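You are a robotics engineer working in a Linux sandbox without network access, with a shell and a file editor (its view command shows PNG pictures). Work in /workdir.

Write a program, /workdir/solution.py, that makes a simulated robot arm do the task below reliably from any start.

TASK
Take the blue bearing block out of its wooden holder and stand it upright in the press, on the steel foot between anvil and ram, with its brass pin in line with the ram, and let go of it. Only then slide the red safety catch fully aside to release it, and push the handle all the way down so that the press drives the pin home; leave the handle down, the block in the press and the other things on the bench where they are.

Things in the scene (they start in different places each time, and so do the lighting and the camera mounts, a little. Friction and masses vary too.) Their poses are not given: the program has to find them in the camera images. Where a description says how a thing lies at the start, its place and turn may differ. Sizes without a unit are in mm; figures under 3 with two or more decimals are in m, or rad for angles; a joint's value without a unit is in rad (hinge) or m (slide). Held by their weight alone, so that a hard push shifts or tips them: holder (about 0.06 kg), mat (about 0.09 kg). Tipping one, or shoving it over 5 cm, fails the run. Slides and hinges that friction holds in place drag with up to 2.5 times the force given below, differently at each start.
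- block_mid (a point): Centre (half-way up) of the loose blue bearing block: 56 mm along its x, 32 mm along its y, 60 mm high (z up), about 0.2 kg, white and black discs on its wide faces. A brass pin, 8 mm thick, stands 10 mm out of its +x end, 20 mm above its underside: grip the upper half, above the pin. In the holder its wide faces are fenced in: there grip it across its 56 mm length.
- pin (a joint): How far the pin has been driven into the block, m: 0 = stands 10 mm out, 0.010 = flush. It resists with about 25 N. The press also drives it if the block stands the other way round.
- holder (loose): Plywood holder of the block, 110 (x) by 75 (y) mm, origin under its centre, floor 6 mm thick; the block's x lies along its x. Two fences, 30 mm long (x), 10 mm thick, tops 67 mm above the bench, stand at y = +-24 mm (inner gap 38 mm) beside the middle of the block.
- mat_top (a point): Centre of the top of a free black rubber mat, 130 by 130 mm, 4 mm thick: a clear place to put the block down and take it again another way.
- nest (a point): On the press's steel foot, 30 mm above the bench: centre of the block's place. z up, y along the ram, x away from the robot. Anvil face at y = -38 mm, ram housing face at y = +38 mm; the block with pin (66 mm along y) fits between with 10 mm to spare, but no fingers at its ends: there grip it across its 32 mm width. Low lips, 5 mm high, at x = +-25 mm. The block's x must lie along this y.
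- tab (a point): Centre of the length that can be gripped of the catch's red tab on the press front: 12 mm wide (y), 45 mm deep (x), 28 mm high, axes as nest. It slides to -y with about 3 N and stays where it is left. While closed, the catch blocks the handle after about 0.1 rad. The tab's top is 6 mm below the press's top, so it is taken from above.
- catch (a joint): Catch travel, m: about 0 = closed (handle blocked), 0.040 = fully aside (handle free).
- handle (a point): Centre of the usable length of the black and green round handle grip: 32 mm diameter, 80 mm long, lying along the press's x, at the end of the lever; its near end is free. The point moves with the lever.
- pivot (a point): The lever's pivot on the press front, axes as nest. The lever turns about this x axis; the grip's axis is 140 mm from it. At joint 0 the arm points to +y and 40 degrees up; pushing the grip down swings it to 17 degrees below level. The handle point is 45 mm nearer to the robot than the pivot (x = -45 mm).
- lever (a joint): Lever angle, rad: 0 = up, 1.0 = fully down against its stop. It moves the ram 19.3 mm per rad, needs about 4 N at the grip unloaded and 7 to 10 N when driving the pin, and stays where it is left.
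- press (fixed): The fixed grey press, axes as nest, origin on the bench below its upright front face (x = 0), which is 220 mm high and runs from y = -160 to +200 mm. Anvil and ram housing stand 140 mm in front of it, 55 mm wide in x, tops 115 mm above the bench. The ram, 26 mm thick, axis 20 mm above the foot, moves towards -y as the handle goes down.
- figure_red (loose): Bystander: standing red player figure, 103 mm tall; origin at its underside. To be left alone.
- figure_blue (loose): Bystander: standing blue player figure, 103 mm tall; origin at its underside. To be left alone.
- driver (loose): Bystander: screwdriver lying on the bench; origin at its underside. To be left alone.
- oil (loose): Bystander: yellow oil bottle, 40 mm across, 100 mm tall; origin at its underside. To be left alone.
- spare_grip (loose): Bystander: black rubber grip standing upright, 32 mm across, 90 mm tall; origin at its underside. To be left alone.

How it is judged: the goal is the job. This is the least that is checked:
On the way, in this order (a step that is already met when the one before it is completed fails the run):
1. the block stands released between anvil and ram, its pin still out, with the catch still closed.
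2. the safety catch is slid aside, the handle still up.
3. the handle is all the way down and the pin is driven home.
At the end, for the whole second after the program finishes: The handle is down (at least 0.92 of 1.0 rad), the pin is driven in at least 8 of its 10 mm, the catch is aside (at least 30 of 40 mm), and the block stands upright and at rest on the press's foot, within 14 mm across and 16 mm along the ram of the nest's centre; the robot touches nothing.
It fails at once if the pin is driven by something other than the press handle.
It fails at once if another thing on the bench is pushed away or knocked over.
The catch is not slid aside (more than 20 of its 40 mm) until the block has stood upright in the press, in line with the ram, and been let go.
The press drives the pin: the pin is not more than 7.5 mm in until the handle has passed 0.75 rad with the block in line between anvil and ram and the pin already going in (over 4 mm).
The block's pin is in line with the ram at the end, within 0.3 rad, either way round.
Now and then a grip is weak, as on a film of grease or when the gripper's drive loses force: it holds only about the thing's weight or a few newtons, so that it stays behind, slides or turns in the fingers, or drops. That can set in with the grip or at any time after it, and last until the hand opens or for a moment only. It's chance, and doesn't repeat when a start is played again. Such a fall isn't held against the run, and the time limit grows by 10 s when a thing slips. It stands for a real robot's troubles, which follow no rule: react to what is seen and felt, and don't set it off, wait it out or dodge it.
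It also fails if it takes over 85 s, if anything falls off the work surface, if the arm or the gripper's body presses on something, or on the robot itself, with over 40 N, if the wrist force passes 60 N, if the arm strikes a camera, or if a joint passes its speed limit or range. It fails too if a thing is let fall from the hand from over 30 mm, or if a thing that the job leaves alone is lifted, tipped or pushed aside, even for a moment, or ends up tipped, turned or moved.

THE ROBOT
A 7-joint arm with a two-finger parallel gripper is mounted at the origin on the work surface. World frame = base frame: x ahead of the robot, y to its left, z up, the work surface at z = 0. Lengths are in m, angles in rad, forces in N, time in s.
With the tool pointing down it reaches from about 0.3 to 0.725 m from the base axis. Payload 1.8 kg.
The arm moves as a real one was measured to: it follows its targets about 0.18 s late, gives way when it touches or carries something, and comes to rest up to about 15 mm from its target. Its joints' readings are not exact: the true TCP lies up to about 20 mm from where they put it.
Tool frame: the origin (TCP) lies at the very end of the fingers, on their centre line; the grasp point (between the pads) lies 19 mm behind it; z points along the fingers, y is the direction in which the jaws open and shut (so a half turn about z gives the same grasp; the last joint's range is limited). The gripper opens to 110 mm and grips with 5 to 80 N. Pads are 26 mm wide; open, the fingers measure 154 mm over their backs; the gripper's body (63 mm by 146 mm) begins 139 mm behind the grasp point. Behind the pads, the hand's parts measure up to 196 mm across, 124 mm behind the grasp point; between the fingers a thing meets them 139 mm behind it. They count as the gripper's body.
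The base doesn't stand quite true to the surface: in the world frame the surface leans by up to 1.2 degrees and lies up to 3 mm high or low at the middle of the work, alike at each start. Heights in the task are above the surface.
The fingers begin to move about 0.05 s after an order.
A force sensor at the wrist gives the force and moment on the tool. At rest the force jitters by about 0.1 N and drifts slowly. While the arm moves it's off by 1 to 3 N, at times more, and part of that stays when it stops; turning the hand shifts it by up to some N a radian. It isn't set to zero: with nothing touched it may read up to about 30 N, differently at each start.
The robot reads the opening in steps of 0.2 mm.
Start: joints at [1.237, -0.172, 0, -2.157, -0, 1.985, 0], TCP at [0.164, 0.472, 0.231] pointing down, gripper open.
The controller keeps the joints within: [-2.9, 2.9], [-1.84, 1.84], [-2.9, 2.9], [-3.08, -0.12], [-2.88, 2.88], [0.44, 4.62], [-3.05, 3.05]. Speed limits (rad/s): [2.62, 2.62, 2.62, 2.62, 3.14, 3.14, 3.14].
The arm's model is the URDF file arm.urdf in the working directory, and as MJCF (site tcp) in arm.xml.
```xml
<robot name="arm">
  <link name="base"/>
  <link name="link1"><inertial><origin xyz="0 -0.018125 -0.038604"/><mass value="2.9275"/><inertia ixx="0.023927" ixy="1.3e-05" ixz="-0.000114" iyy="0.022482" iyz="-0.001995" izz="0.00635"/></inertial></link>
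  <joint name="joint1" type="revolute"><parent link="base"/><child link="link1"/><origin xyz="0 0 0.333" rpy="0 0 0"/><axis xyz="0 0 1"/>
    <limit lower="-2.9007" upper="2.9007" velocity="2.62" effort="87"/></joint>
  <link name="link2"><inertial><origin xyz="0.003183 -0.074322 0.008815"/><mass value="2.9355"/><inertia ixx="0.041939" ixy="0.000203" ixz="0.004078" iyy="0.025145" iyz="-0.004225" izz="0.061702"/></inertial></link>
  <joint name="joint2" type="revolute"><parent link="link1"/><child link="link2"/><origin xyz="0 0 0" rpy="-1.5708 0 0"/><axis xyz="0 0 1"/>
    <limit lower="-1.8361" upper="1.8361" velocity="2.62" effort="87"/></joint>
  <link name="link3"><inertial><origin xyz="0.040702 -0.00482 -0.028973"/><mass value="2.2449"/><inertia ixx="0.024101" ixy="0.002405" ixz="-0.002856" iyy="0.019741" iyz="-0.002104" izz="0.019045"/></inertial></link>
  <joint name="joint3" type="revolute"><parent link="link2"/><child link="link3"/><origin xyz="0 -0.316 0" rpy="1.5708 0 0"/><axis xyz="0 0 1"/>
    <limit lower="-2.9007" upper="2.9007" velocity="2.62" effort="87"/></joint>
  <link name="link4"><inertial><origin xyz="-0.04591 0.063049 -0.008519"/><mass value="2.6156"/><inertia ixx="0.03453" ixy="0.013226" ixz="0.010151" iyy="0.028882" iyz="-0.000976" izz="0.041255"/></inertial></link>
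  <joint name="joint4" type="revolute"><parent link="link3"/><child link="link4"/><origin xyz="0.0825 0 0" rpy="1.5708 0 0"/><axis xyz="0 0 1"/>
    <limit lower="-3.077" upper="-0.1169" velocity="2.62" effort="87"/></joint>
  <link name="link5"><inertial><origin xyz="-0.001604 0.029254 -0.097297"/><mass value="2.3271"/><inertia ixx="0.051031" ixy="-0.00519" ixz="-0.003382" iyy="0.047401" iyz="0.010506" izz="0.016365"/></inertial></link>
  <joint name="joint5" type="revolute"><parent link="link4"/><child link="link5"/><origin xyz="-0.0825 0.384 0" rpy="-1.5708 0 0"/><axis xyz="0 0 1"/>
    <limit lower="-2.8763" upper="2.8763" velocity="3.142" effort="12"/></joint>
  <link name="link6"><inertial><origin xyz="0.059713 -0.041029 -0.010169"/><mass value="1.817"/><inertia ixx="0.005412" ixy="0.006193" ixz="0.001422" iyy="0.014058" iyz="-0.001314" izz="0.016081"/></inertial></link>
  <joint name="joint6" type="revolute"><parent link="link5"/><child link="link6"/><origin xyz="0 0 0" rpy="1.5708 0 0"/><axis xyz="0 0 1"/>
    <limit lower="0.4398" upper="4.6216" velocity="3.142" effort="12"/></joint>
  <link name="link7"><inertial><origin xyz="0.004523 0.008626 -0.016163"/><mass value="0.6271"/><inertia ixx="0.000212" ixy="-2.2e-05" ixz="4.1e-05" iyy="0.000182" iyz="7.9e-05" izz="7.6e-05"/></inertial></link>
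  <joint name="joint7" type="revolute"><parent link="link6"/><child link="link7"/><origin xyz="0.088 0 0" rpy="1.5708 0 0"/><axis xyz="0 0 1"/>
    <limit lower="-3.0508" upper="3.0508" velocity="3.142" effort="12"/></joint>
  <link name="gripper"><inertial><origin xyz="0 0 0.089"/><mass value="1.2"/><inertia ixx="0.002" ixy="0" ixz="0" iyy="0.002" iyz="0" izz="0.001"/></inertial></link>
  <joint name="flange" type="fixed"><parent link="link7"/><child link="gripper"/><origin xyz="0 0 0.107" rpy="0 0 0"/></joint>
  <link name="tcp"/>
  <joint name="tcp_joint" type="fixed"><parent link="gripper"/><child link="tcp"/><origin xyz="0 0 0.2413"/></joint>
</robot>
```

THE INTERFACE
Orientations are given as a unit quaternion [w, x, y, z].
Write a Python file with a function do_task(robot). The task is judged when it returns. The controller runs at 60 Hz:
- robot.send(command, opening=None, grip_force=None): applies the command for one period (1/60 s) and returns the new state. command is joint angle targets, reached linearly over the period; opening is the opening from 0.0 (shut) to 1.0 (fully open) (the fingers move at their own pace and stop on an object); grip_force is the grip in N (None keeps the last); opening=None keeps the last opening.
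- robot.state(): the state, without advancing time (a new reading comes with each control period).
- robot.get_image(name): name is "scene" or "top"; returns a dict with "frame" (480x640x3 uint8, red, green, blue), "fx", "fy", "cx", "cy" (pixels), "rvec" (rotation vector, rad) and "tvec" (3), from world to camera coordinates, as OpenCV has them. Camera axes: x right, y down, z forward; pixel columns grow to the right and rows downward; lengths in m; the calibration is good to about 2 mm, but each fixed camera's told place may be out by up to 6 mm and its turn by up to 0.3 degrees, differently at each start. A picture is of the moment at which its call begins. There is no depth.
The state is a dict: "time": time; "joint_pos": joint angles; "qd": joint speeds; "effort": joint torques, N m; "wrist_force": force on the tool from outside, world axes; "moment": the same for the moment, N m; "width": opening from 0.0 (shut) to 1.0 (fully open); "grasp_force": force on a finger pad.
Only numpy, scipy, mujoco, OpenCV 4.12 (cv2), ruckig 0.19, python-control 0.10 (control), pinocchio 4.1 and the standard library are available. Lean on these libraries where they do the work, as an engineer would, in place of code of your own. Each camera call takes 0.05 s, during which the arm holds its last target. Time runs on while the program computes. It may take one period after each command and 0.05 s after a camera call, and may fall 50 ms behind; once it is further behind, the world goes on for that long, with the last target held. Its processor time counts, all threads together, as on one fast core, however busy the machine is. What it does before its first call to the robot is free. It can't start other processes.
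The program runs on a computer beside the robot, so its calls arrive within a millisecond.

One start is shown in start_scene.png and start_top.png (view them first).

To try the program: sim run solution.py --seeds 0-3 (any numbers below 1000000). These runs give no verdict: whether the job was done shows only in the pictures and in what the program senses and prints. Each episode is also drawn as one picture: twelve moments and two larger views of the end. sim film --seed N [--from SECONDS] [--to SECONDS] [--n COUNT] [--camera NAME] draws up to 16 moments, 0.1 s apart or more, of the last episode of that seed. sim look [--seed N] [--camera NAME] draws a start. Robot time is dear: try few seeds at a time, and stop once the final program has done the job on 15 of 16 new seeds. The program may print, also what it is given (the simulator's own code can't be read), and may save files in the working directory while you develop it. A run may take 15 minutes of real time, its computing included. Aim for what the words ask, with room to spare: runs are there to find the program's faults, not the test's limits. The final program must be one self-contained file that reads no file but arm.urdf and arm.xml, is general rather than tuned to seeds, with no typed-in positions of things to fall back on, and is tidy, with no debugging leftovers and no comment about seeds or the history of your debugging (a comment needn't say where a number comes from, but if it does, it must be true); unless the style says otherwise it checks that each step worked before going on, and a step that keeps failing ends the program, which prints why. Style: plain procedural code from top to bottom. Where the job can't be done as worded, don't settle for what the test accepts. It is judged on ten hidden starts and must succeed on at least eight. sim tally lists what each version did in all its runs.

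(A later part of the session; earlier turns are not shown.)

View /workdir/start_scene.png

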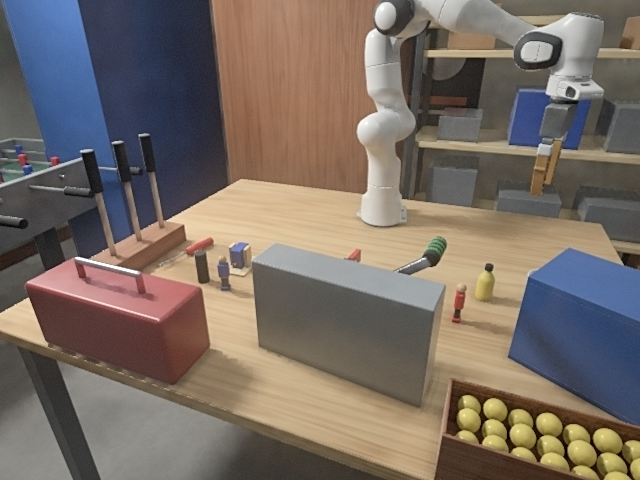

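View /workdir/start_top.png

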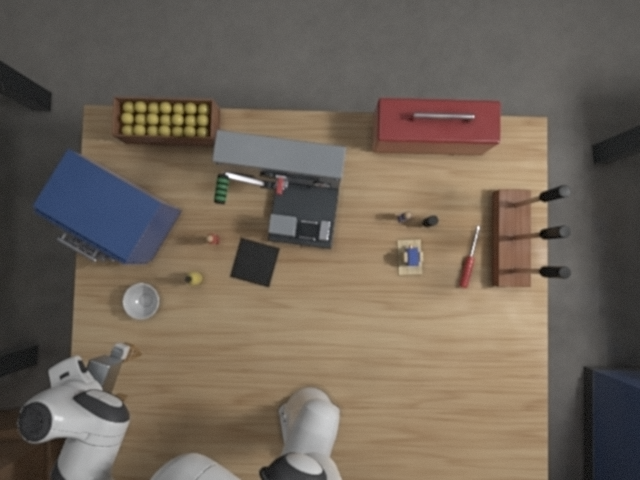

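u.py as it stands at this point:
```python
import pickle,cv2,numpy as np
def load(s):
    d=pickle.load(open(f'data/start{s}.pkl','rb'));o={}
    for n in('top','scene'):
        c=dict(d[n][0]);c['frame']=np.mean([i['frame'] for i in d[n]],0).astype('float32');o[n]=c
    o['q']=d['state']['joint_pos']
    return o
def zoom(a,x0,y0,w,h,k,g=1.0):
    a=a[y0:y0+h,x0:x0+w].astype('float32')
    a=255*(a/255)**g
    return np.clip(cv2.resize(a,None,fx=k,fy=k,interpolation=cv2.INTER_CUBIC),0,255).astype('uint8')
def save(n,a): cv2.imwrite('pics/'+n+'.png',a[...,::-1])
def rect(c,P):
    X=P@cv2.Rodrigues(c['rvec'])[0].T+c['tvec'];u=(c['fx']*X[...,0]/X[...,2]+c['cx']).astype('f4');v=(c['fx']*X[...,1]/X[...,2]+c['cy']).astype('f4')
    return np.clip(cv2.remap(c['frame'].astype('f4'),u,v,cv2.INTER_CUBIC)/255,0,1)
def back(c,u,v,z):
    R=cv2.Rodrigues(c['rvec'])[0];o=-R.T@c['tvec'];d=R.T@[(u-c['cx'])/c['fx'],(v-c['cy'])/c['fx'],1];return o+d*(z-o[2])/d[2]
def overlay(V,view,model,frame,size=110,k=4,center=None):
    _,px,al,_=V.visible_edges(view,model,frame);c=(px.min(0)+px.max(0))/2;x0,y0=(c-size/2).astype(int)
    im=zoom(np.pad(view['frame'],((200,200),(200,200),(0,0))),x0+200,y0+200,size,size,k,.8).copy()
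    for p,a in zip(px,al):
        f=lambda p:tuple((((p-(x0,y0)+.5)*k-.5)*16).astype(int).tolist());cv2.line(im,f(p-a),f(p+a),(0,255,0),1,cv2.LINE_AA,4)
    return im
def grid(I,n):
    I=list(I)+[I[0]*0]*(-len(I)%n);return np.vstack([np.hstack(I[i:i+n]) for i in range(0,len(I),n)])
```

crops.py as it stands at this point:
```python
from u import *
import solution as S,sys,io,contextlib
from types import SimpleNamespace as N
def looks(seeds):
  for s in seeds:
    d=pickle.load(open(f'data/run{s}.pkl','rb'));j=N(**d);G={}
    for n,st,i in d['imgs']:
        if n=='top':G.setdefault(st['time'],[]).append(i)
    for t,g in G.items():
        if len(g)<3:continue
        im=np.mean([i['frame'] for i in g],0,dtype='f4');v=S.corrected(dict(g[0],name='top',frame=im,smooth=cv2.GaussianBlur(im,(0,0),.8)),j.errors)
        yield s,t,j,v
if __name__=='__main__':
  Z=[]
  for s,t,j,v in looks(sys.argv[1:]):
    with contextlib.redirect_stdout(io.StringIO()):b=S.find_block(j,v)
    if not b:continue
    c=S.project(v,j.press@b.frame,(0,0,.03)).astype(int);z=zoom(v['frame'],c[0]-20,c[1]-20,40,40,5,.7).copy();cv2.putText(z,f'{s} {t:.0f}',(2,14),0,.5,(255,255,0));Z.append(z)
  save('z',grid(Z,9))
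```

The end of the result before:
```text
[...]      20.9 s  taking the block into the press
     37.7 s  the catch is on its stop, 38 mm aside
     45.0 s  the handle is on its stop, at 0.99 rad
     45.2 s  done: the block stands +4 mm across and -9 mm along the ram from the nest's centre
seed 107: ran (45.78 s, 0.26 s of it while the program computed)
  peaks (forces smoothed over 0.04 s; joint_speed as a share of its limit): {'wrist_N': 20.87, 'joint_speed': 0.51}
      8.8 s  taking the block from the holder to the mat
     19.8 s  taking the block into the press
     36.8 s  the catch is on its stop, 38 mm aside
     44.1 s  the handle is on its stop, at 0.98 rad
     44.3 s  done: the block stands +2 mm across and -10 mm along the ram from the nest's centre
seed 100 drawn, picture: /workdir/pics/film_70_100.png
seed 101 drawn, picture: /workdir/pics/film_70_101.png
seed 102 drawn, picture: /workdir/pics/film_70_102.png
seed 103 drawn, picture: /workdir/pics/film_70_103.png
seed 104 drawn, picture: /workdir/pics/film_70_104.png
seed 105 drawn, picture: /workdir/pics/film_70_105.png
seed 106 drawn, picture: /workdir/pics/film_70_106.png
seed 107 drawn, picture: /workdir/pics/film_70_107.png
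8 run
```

```bash
cd /workdir; sim run solution.py --seeds 108-115 | grep -v -e pushing.the -e sliding.the -e printed -e drawn; for s in $(seq 100 115); do sim look --seed $s --camera top >/dev/null; done; python3 - <<'E'
from u import *
import glob
Z=[];E=[]
for s in range(100,116):
    a=cv2.resize(cv2.imread(f'pics/look_{s}.png'),(600,450),interpolation=cv2.INTER_AREA);b=cv2.imread(glob.glob(f'pics/film_*_{s}.png')[0])[-450:,:600]
    g=lambda i:(lambda x:np.clip(128*x/cv2.GaussianBlur(x,(0,0),14),0,255))(i.astype('f4').mean(2))
    Z.append(np.dstack([g(a),g(b),g(b)]).astype('uint8')[110:320,120:500]);E.append(b[110:320,120:500,::-1])
save('z',cv2.resize(grid(Z,4),None,fx=1.3,fy=1.3));save('p',cv2.resize(grid(E,4),None,fx=1.3,fy=1.3))
E
sim tally solution.py
```

View /workdir/pics/z.png

View /workdir/pics/p.png

```text
seed 108: ran (47.14 s, 0.28 s of it while the program computed)
  peaks (forces smoothed over 0.04 s; joint_speed as a share of its limit): {'wrist_N': 20.89, 'joint_speed': 0.51}
      8.8 s  taking the block from the holder to the mat
     21.3 s  taking the block into the press
     38.2 s  the catch is on its stop, 38 mm aside
     45.6 s  the handle is on its stop, at 1.01 rad
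     45.7 s  done: the block stands +1 mm across and -10 mm along the ram from the nest's centre
seed 109: ran (51.68 s, 0.3 s of it while the program computed)
  peaks (forces smoothed over 0.04 s; joint_speed as a share of its limit): {'wrist_N': 21.56, 'joint_speed': 0.55}
      8.8 s  taking the block from the holder to the mat
     12.1 s  the block slips in the fingers
     14.4 s  taking the block from the holder to the mat
     25.6 s  taking the block into the press
     42.8 s  the catch is on its stop, 38 mm aside
     50.0 s  the handle is on its stop, at 0.99 rad
     50.2 s  done: the block stands +3 mm across and -7 mm along the ram from the nest's centre
seed 110: ran (45.47 s, 0.3 s of it while the program computed)
  peaks (forces smoothed over 0.04 s; joint_speed as a share of its limit): {'wrist_N': 20.57, 'joint_speed': 0.51}
      8.8 s  taking the block from the holder to the mat
     19.8 s  taking the block into the press
     36.3 s  the catch is on its stop, 39 mm aside
     43.8 s  the handle is on its stop, at 1.00 rad
     44.0 s  done: the block stands +1 mm across and -7 mm along the ram from the nest's centre
seed 111: ran (45.93 s, 0.36 s of it while the program computed)
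  peaks (forces smoothed over 0.04 s; joint_speed as a share of its limit): {'wrist_N': 20.67, 'joint_speed': 0.51}
      8.8 s  taking the block from the holder to the mat
     20.0 s  taking the block into the press
     37.3 s  the catch is on its stop, 38 mm aside
     44.4 s  the handle is on its stop, at 0.97 rad
     44.5 s  done: the block stands +1 mm across and -7 mm along the ram from the nest's centre
seed 112: ran (45.28 s, 0.27 s of it while the program computed)
  peaks (forces smoothed over 0.04 s; joint_speed as a share of its limit): {'wrist_N': 20.05, 'joint_speed': 0.58}
      8.8 s  taking the block from the holder to the mat
     15.6 s  the block slips in the fingers
     19.9 s  taking the block into the press
     36.0 s  the catch is on its stop, 39 mm aside
     43.6 s  the handle is on its stop, at 1.02 rad
     43.8 s  done: the block stands +2 mm across and -10 mm along the ram from the nest's centre
seed 113: ran (46.39 s, 0.28 s of it while the program computed)
  peaks (forces smoothed over 0.04 s; joint_speed as a share of its limit): {'wrist_N': 21.14, 'joint_speed': 0.53}
      8.4 s  taking the block from the holder to the mat
     20.3 s  taking the block into the press
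     37.5 s  the catch is on its stop, 38 mm aside
     44.9 s  the handle is on its stop, at 1.00 rad
     44.9 s  done: the block stands +2 mm across and -10 mm along the ram from the nest's centre
seed 114: ran (46.32 s, 0.3 s of it while the program computed)
  peaks (forces smoothed over 0.04 s; joint_speed as a share of its limit): {'wrist_N': 21.62, 'joint_speed': 0.52}
      8.8 s  taking the block from the holder to the mat
     20.2 s  taking the block into the press
     37.1 s  the catch is on its stop, 38 mm aside
     44.7 s  the handle is on its stop, at 1.01 rad
     44.9 s  done: the block stands +2 mm across and -10 mm along the ram from the nest's centre
seed 115: ran (46.48 s, 0.29 s of it while the program computed)
  peaks (forces smoothed over 0.04 s; joint_speed as a share of its limit): {'wrist_N': 21.21, 'joint_speed': 0.51}
      8.8 s  taking the block from the holder to the mat
     20.6 s  taking the block into the press
     37.4 s  the catch is on its stop, 38 mm aside
     44.8 s  the handle is on its stop, at 1.00 rad
     45.0 s  done: the block stands +1 mm across and -10 mm along the ram from the nest's centre
8 run
versions 1-1: 2 runs
version 2, grab.py: 24 runs, on seeds 0-23; peak wrist force 0 N, highest fall 0 mm, largest shift of a thing to be left alone 0 mm
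version 3, exp1.py: 1 runs, on seeds 0; peak wrist force 6 N, highest fall 0 mm, largest shift of a thing to be left alone 0 mm
version 4, dev.py: 2 runs, on seeds 0-1; peak wrist force 17 N, highest fall 0 mm, largest shift of a thing to be left alone 1 mm
version 5, dev.py: 4 runs, on seeds 0-3; peak wrist force 34 N, highest fall 1 mm, largest shift of a thing to be left alone 0 mm
version 6, dev.py: 12 runs, on seeds 4-15; peak wrist force 39 N, highest fall 2 mm, largest shift of a thing to be left alone 2 mm
version 7, dev.py: 2 runs, on seeds 6-7; peak wrist force 21 N, highest fall 0 mm, largest shift of a thing to be left alone 2 mm
version 8, dev.py: 4 runs, on seeds 16-19; peak wrist force 20 N, highest fall 27 mm, largest shift of a thing to be left alone 3 mm
version 9, dev.py: 3 runs, on seeds 20-22; peak wrist force 7 N, highest fall 16 mm, largest shift of a thing to be left alone 2 mm
version 10, dev.py: 3 runs, on seeds 20-22; peak wrist force 21 N, highest fall 12 mm, largest shift of a thing to be left alone 1 mm
version 11, dev.py: 4 runs, on seeds 16-19; peak wrist force 22 N, highest fall 26 mm, largest shift of a thing to be left alone 4 mm
version 12, dev.py: 1 runs, on seeds 22; peak wrist force 18 N, highest fall 1 mm, largest shift of a thing to be left alone 286 mm
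version 13, solution.py as it stands: 16 runs, on seeds 100-115; peak wrist force 22 N, highest fall 0 mm, largest shift of a thing to be left alone 4 mm
[ WARN:0@0.009] global loadsave.cpp:275 findDecoder imread_('pics/look_100.png'): can't open/read file: check file path/integrity
Traceback (most recent call last):
  File "<stdin>", line 5, in <module>
cv2.error: OpenCV(4.12.0) /io/opencv/modules/imgproc/src/resize.cpp:4208: error: (-215:Assertion failed) !ssize.empty() in function 'resize'
```

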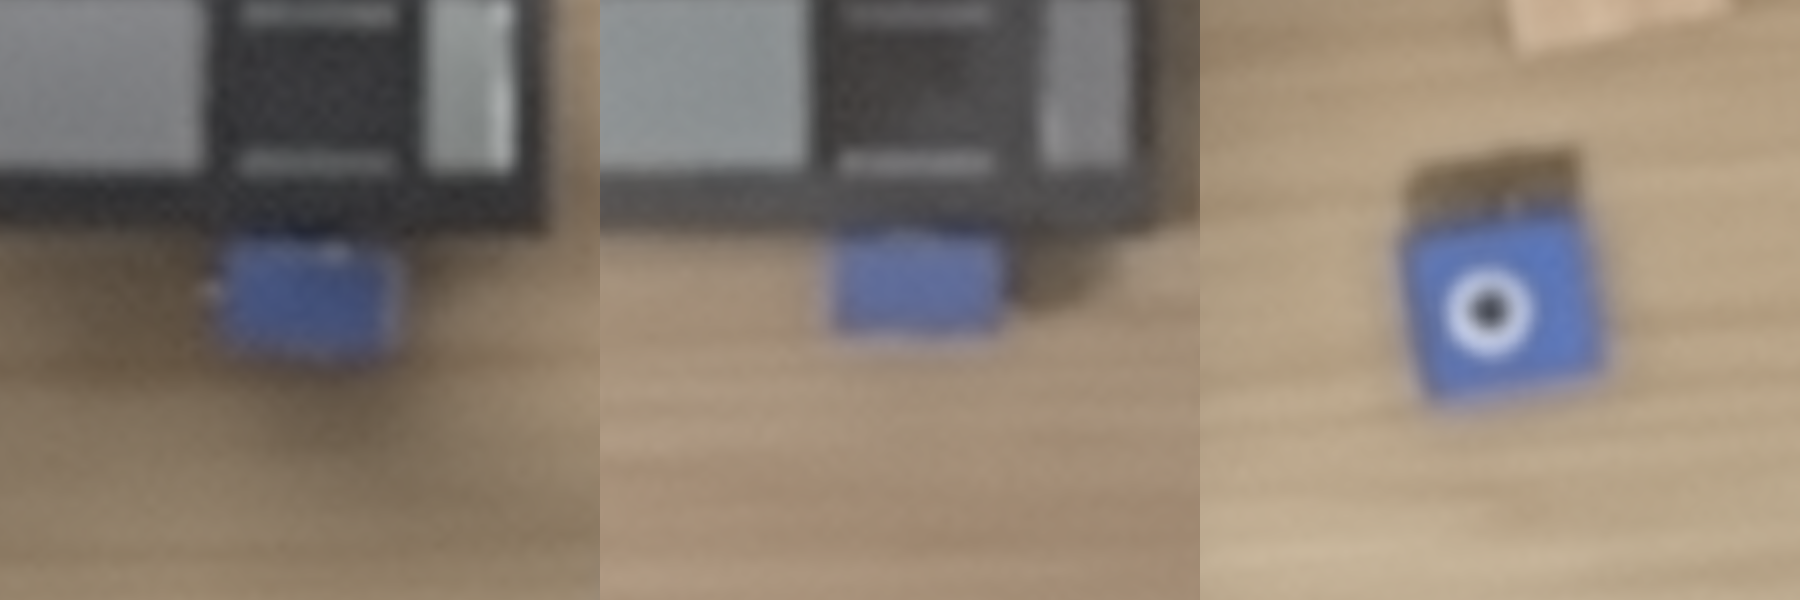

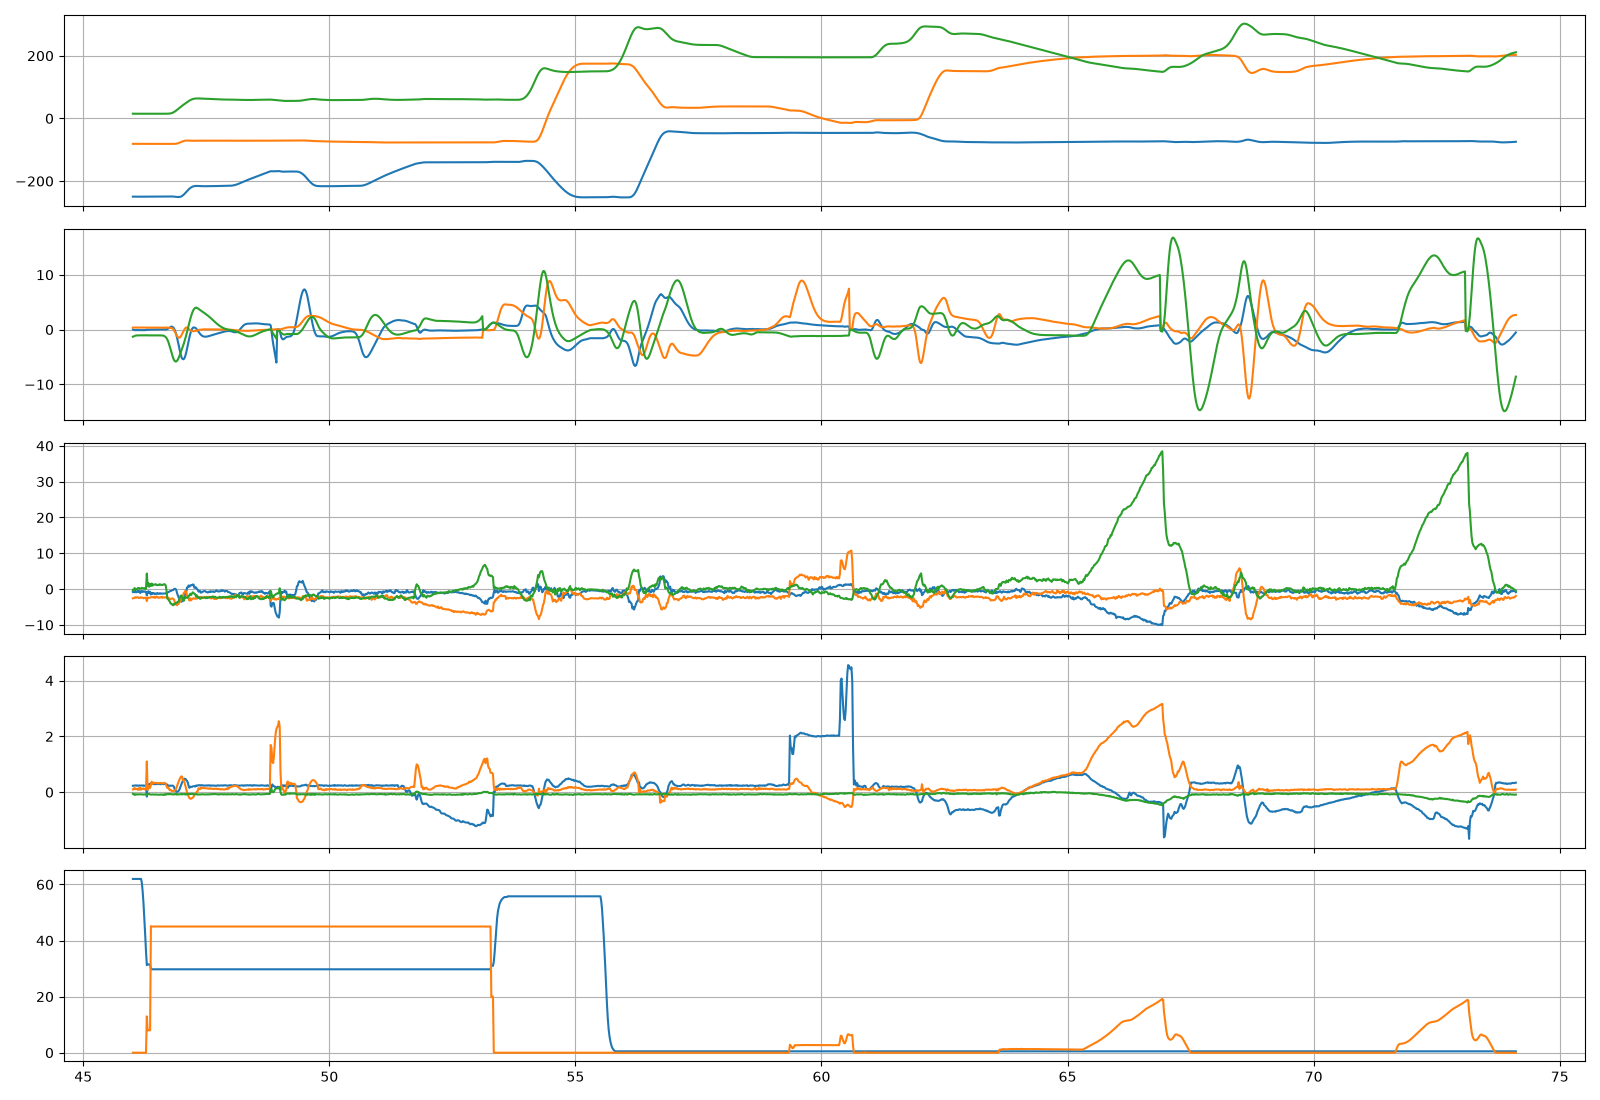

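```bash
cd /workdir; python3 - <<'E'
from u import *
import glob,os,solution as S
from types import SimpleNamespace as N
L=sorted(glob.glob('pics/look_*.png'),key=os.path.getmtime)[-16:];print(L[0],L[-1])
Z=[];E=[]
for s,l in zip(range(100,116),L):
    a=cv2.resize(cv2.imread(l),(600,450),interpolation=cv2.INTER_AREA);b=cv2.imread(glob.glob(f'pics/film_*_{s}.png')[0])[-450:,:600]
    g=lambda i:(lambda x:np.clip(128*x/cv2.GaussianBlur(x,(0,0),14),0,255))(i.astype('f4').mean(2))
    Z.append(np.dstack([g(a),g(b),g(b)]).astype('uint8')[110:320,120:500]);E.append(b[110:320,120:500,::-1])
save('z',cv2.resize(grid(Z,4),None,fx=1.3,fy=1.3));save('p',cv2.resize(grid(E,4),None,fx=1.3,fy=1.3))
d=pickle.load(open('data/run22.pkl','rb'));j=N(**d)
for l in d['log'][::12]:
    if 11.8<l[4]['time']<14.2:print(round(l[4]['time'],2),(S.pose_of(j,l[4]['joint_pos'])[:3]*1e3).round(),round(l[4]['grasp_force']))
E
```

View /workdir/pics/z.png

View /workdir/pics/p.png

```text
pics/look_4.png pics/look_19.png
11.94 [-171. -291.   38.] 45
12.14 [-171. -291.   38.] 23
12.34 [-171. -291.   38.] 23
12.54 [-172. -287.   38.] 23
12.74 [-186. -251.   38.] 23
12.94 [-202. -209.   41.] 23
13.14 [-208. -187.   49.] 45
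13.34 [-219. -153.   53.] 47
13.54 [-235. -102.   54.] 45
13.74 [-257.  -50.   53.] 45
13.94 [-273.  -18.   53.] 45
14.14 [-276.  -12.   53.] 45
```

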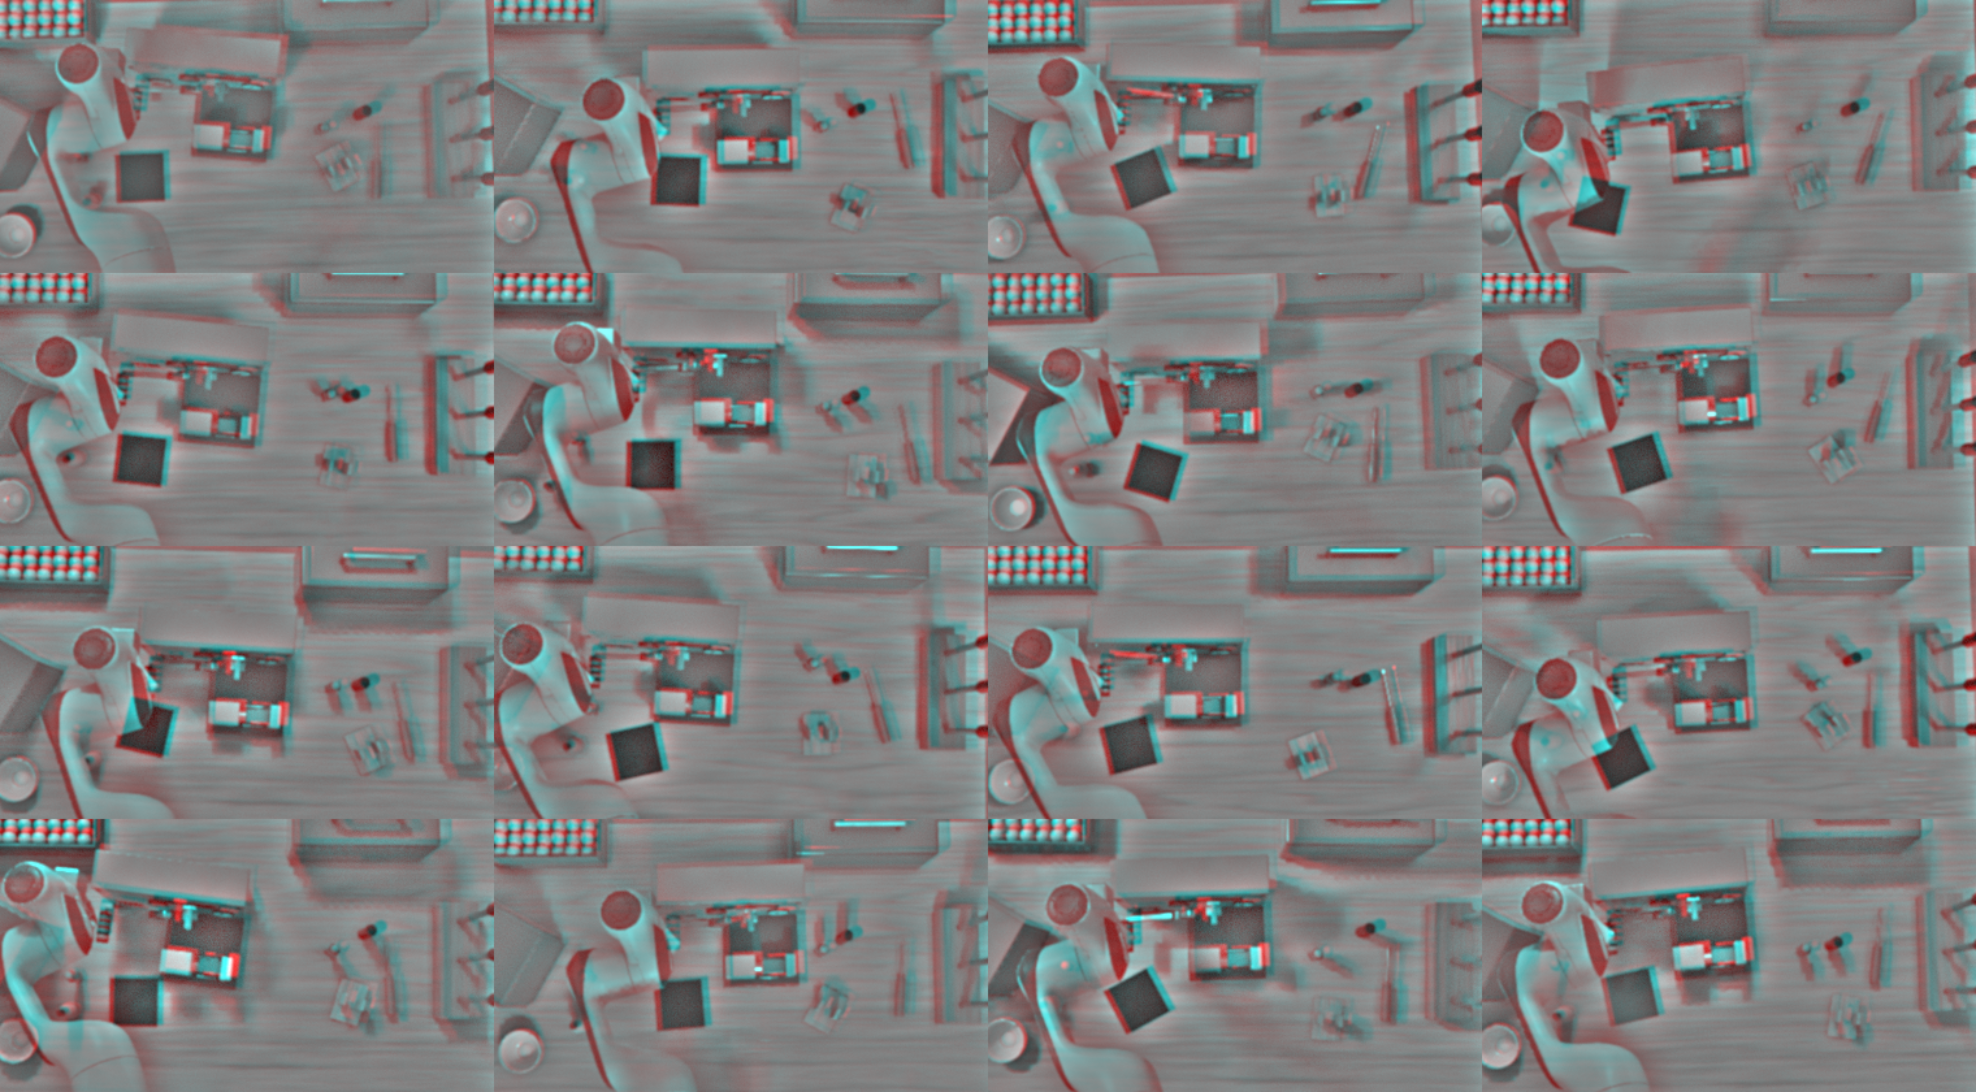

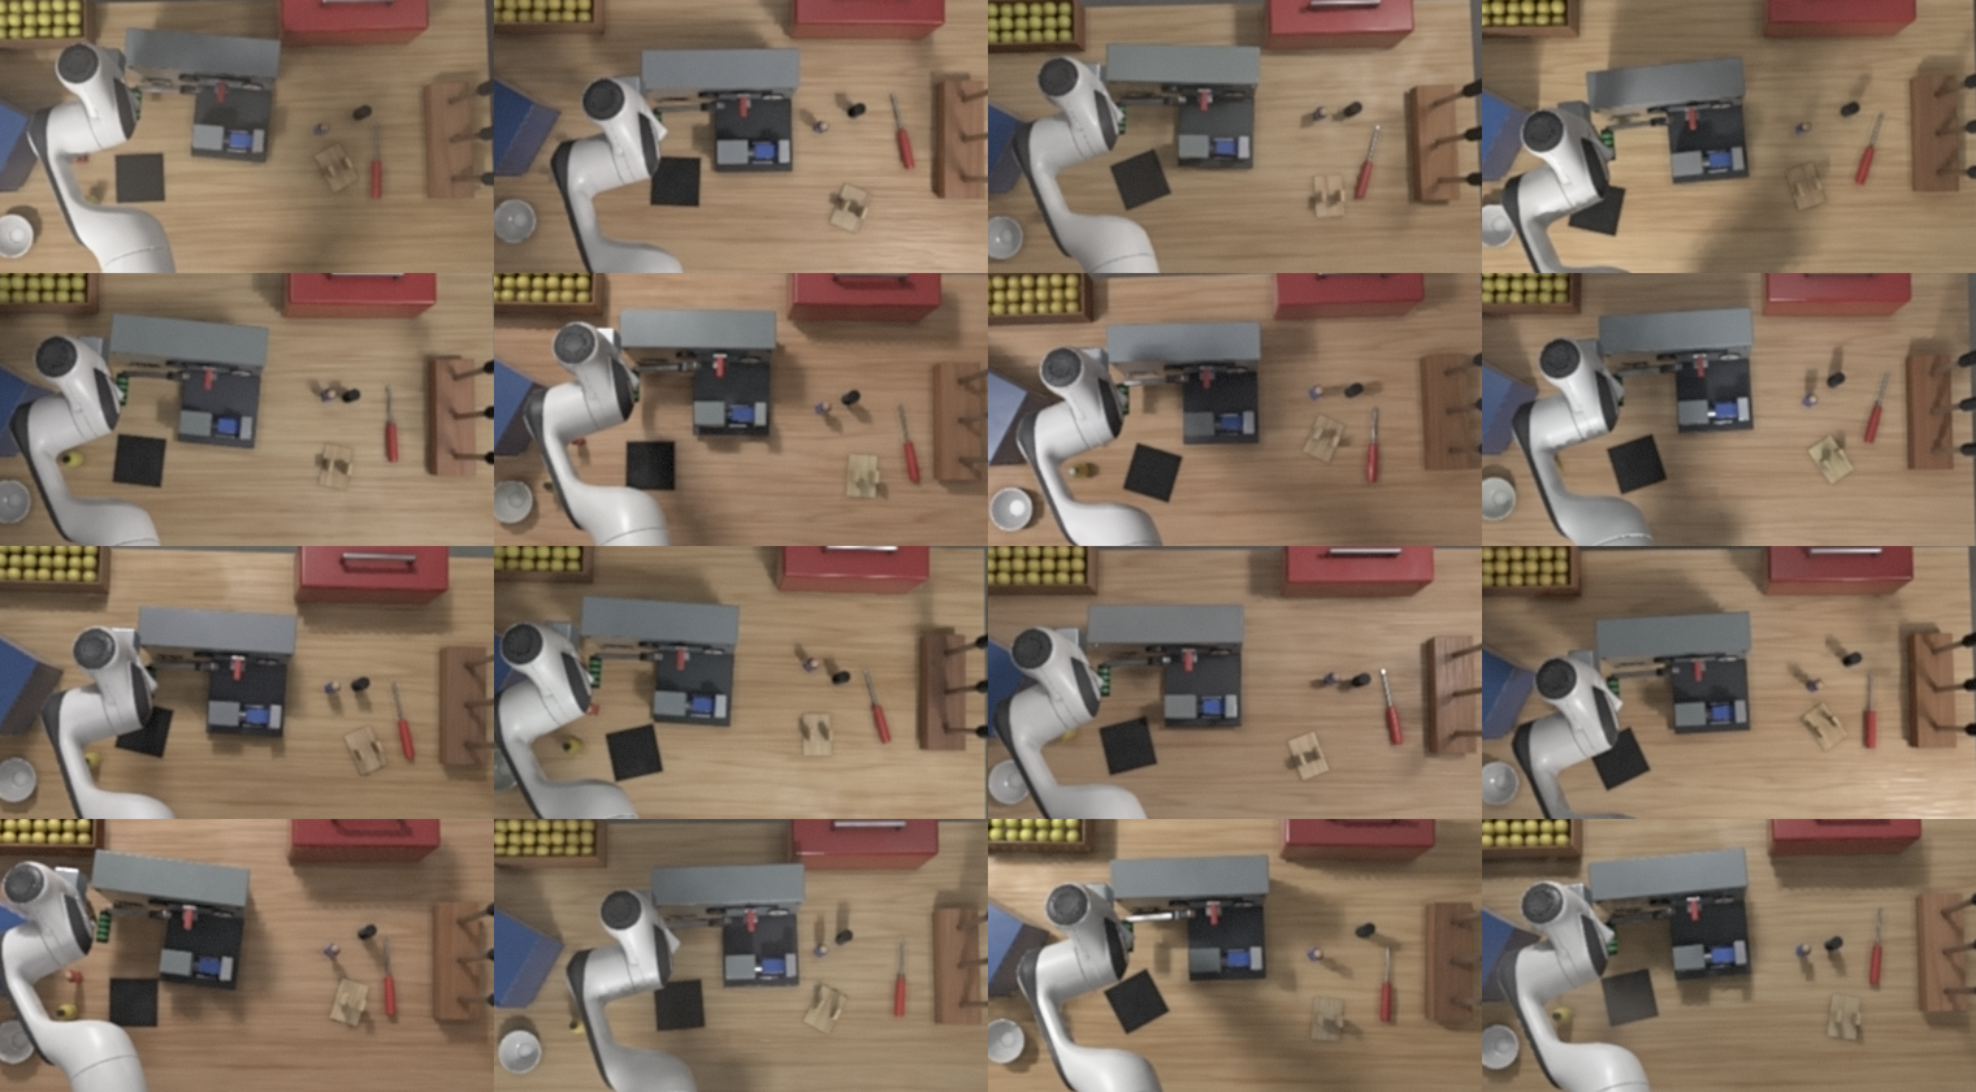

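```bash
cd /workdir; python3 - <<'E'
from crops import *
Z=[]
for s in range(4,20):
    L=list(looks([s]));a,b=L[0][3]['frame'],L[1][3]['frame']
    g=lambda i:(lambda x:x/cv2.GaussianBlur(x,(0,0),3))(cv2.GaussianBlur(i.mean(2),(0,0),.7))
    d=np.clip(abs(g(a)-g(b))*14-.4,0,1)[...,None];Z.append((a*.7*(1-d)+d*np.array([0,255,255]))[185:325,360:500].astype('uint8'))
save('z',cv2.resize(grid(Z,6),None,fx=2.2,fy=2.2))
E
grep -n -i 'debug\|seed' solution.py; sim tally solution.py | tail -1
```

View /workdir/pics/z.png

```text
version 13, solution.py as it stands: 16 runs, on seeds 100-115; peak wrist force 22 N, highest fall 0 mm, largest shift of a thing to be left alone 4 mm
```

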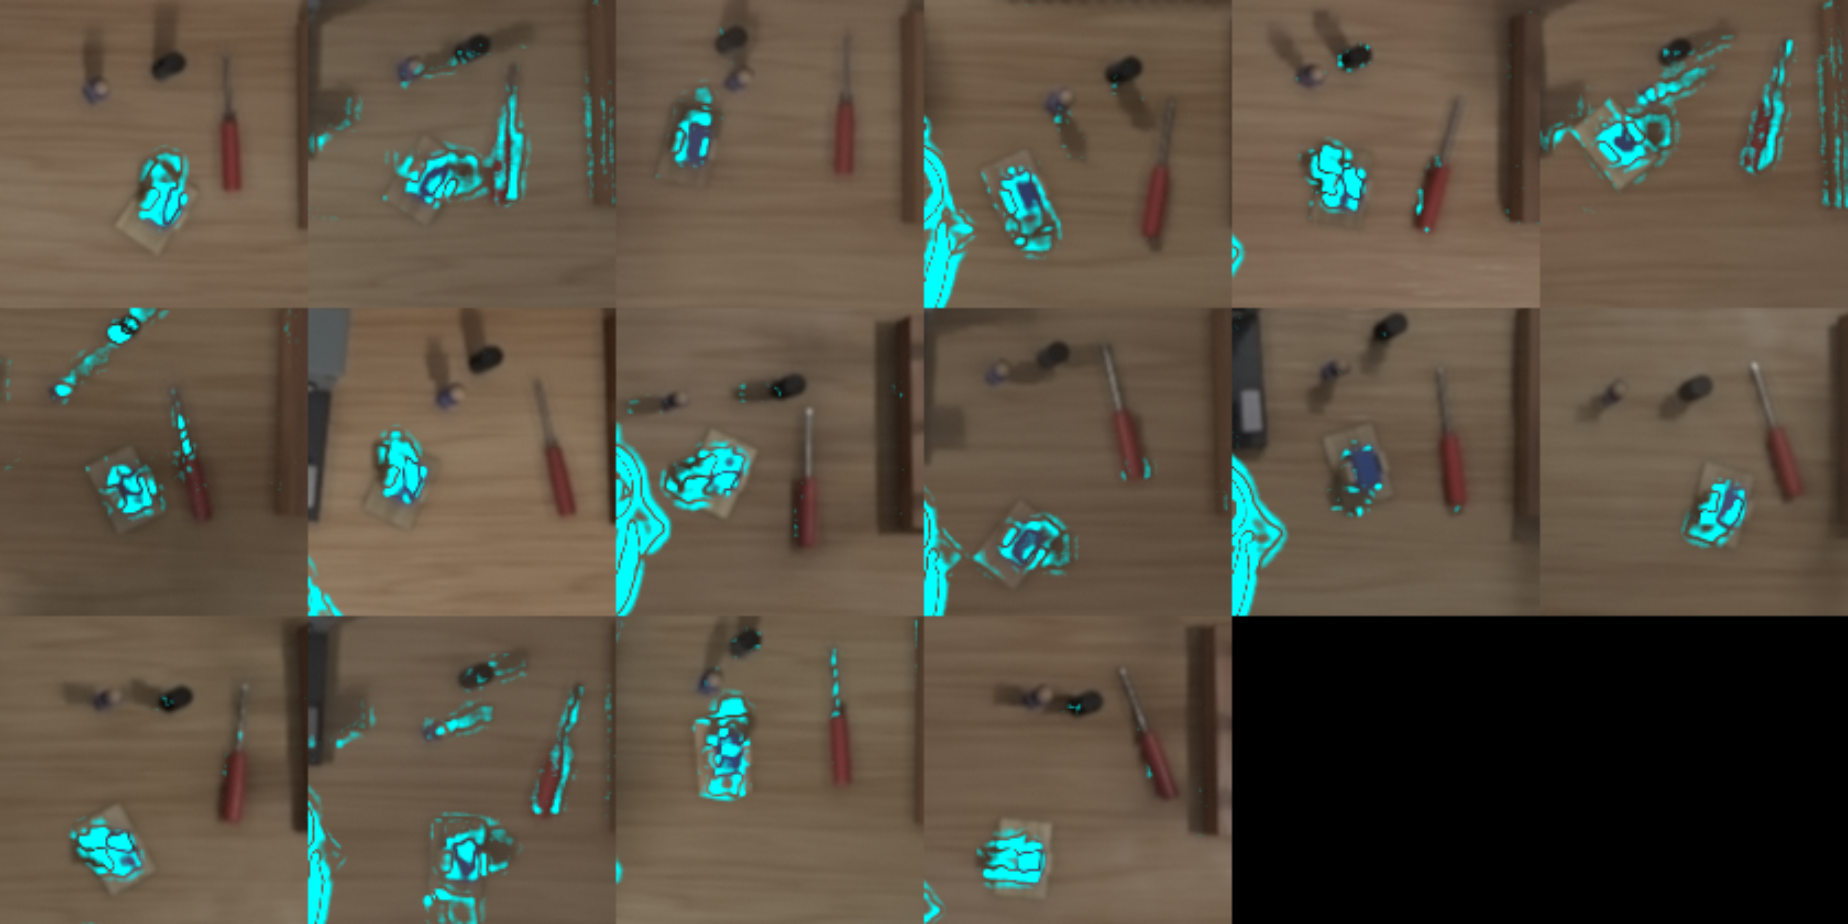

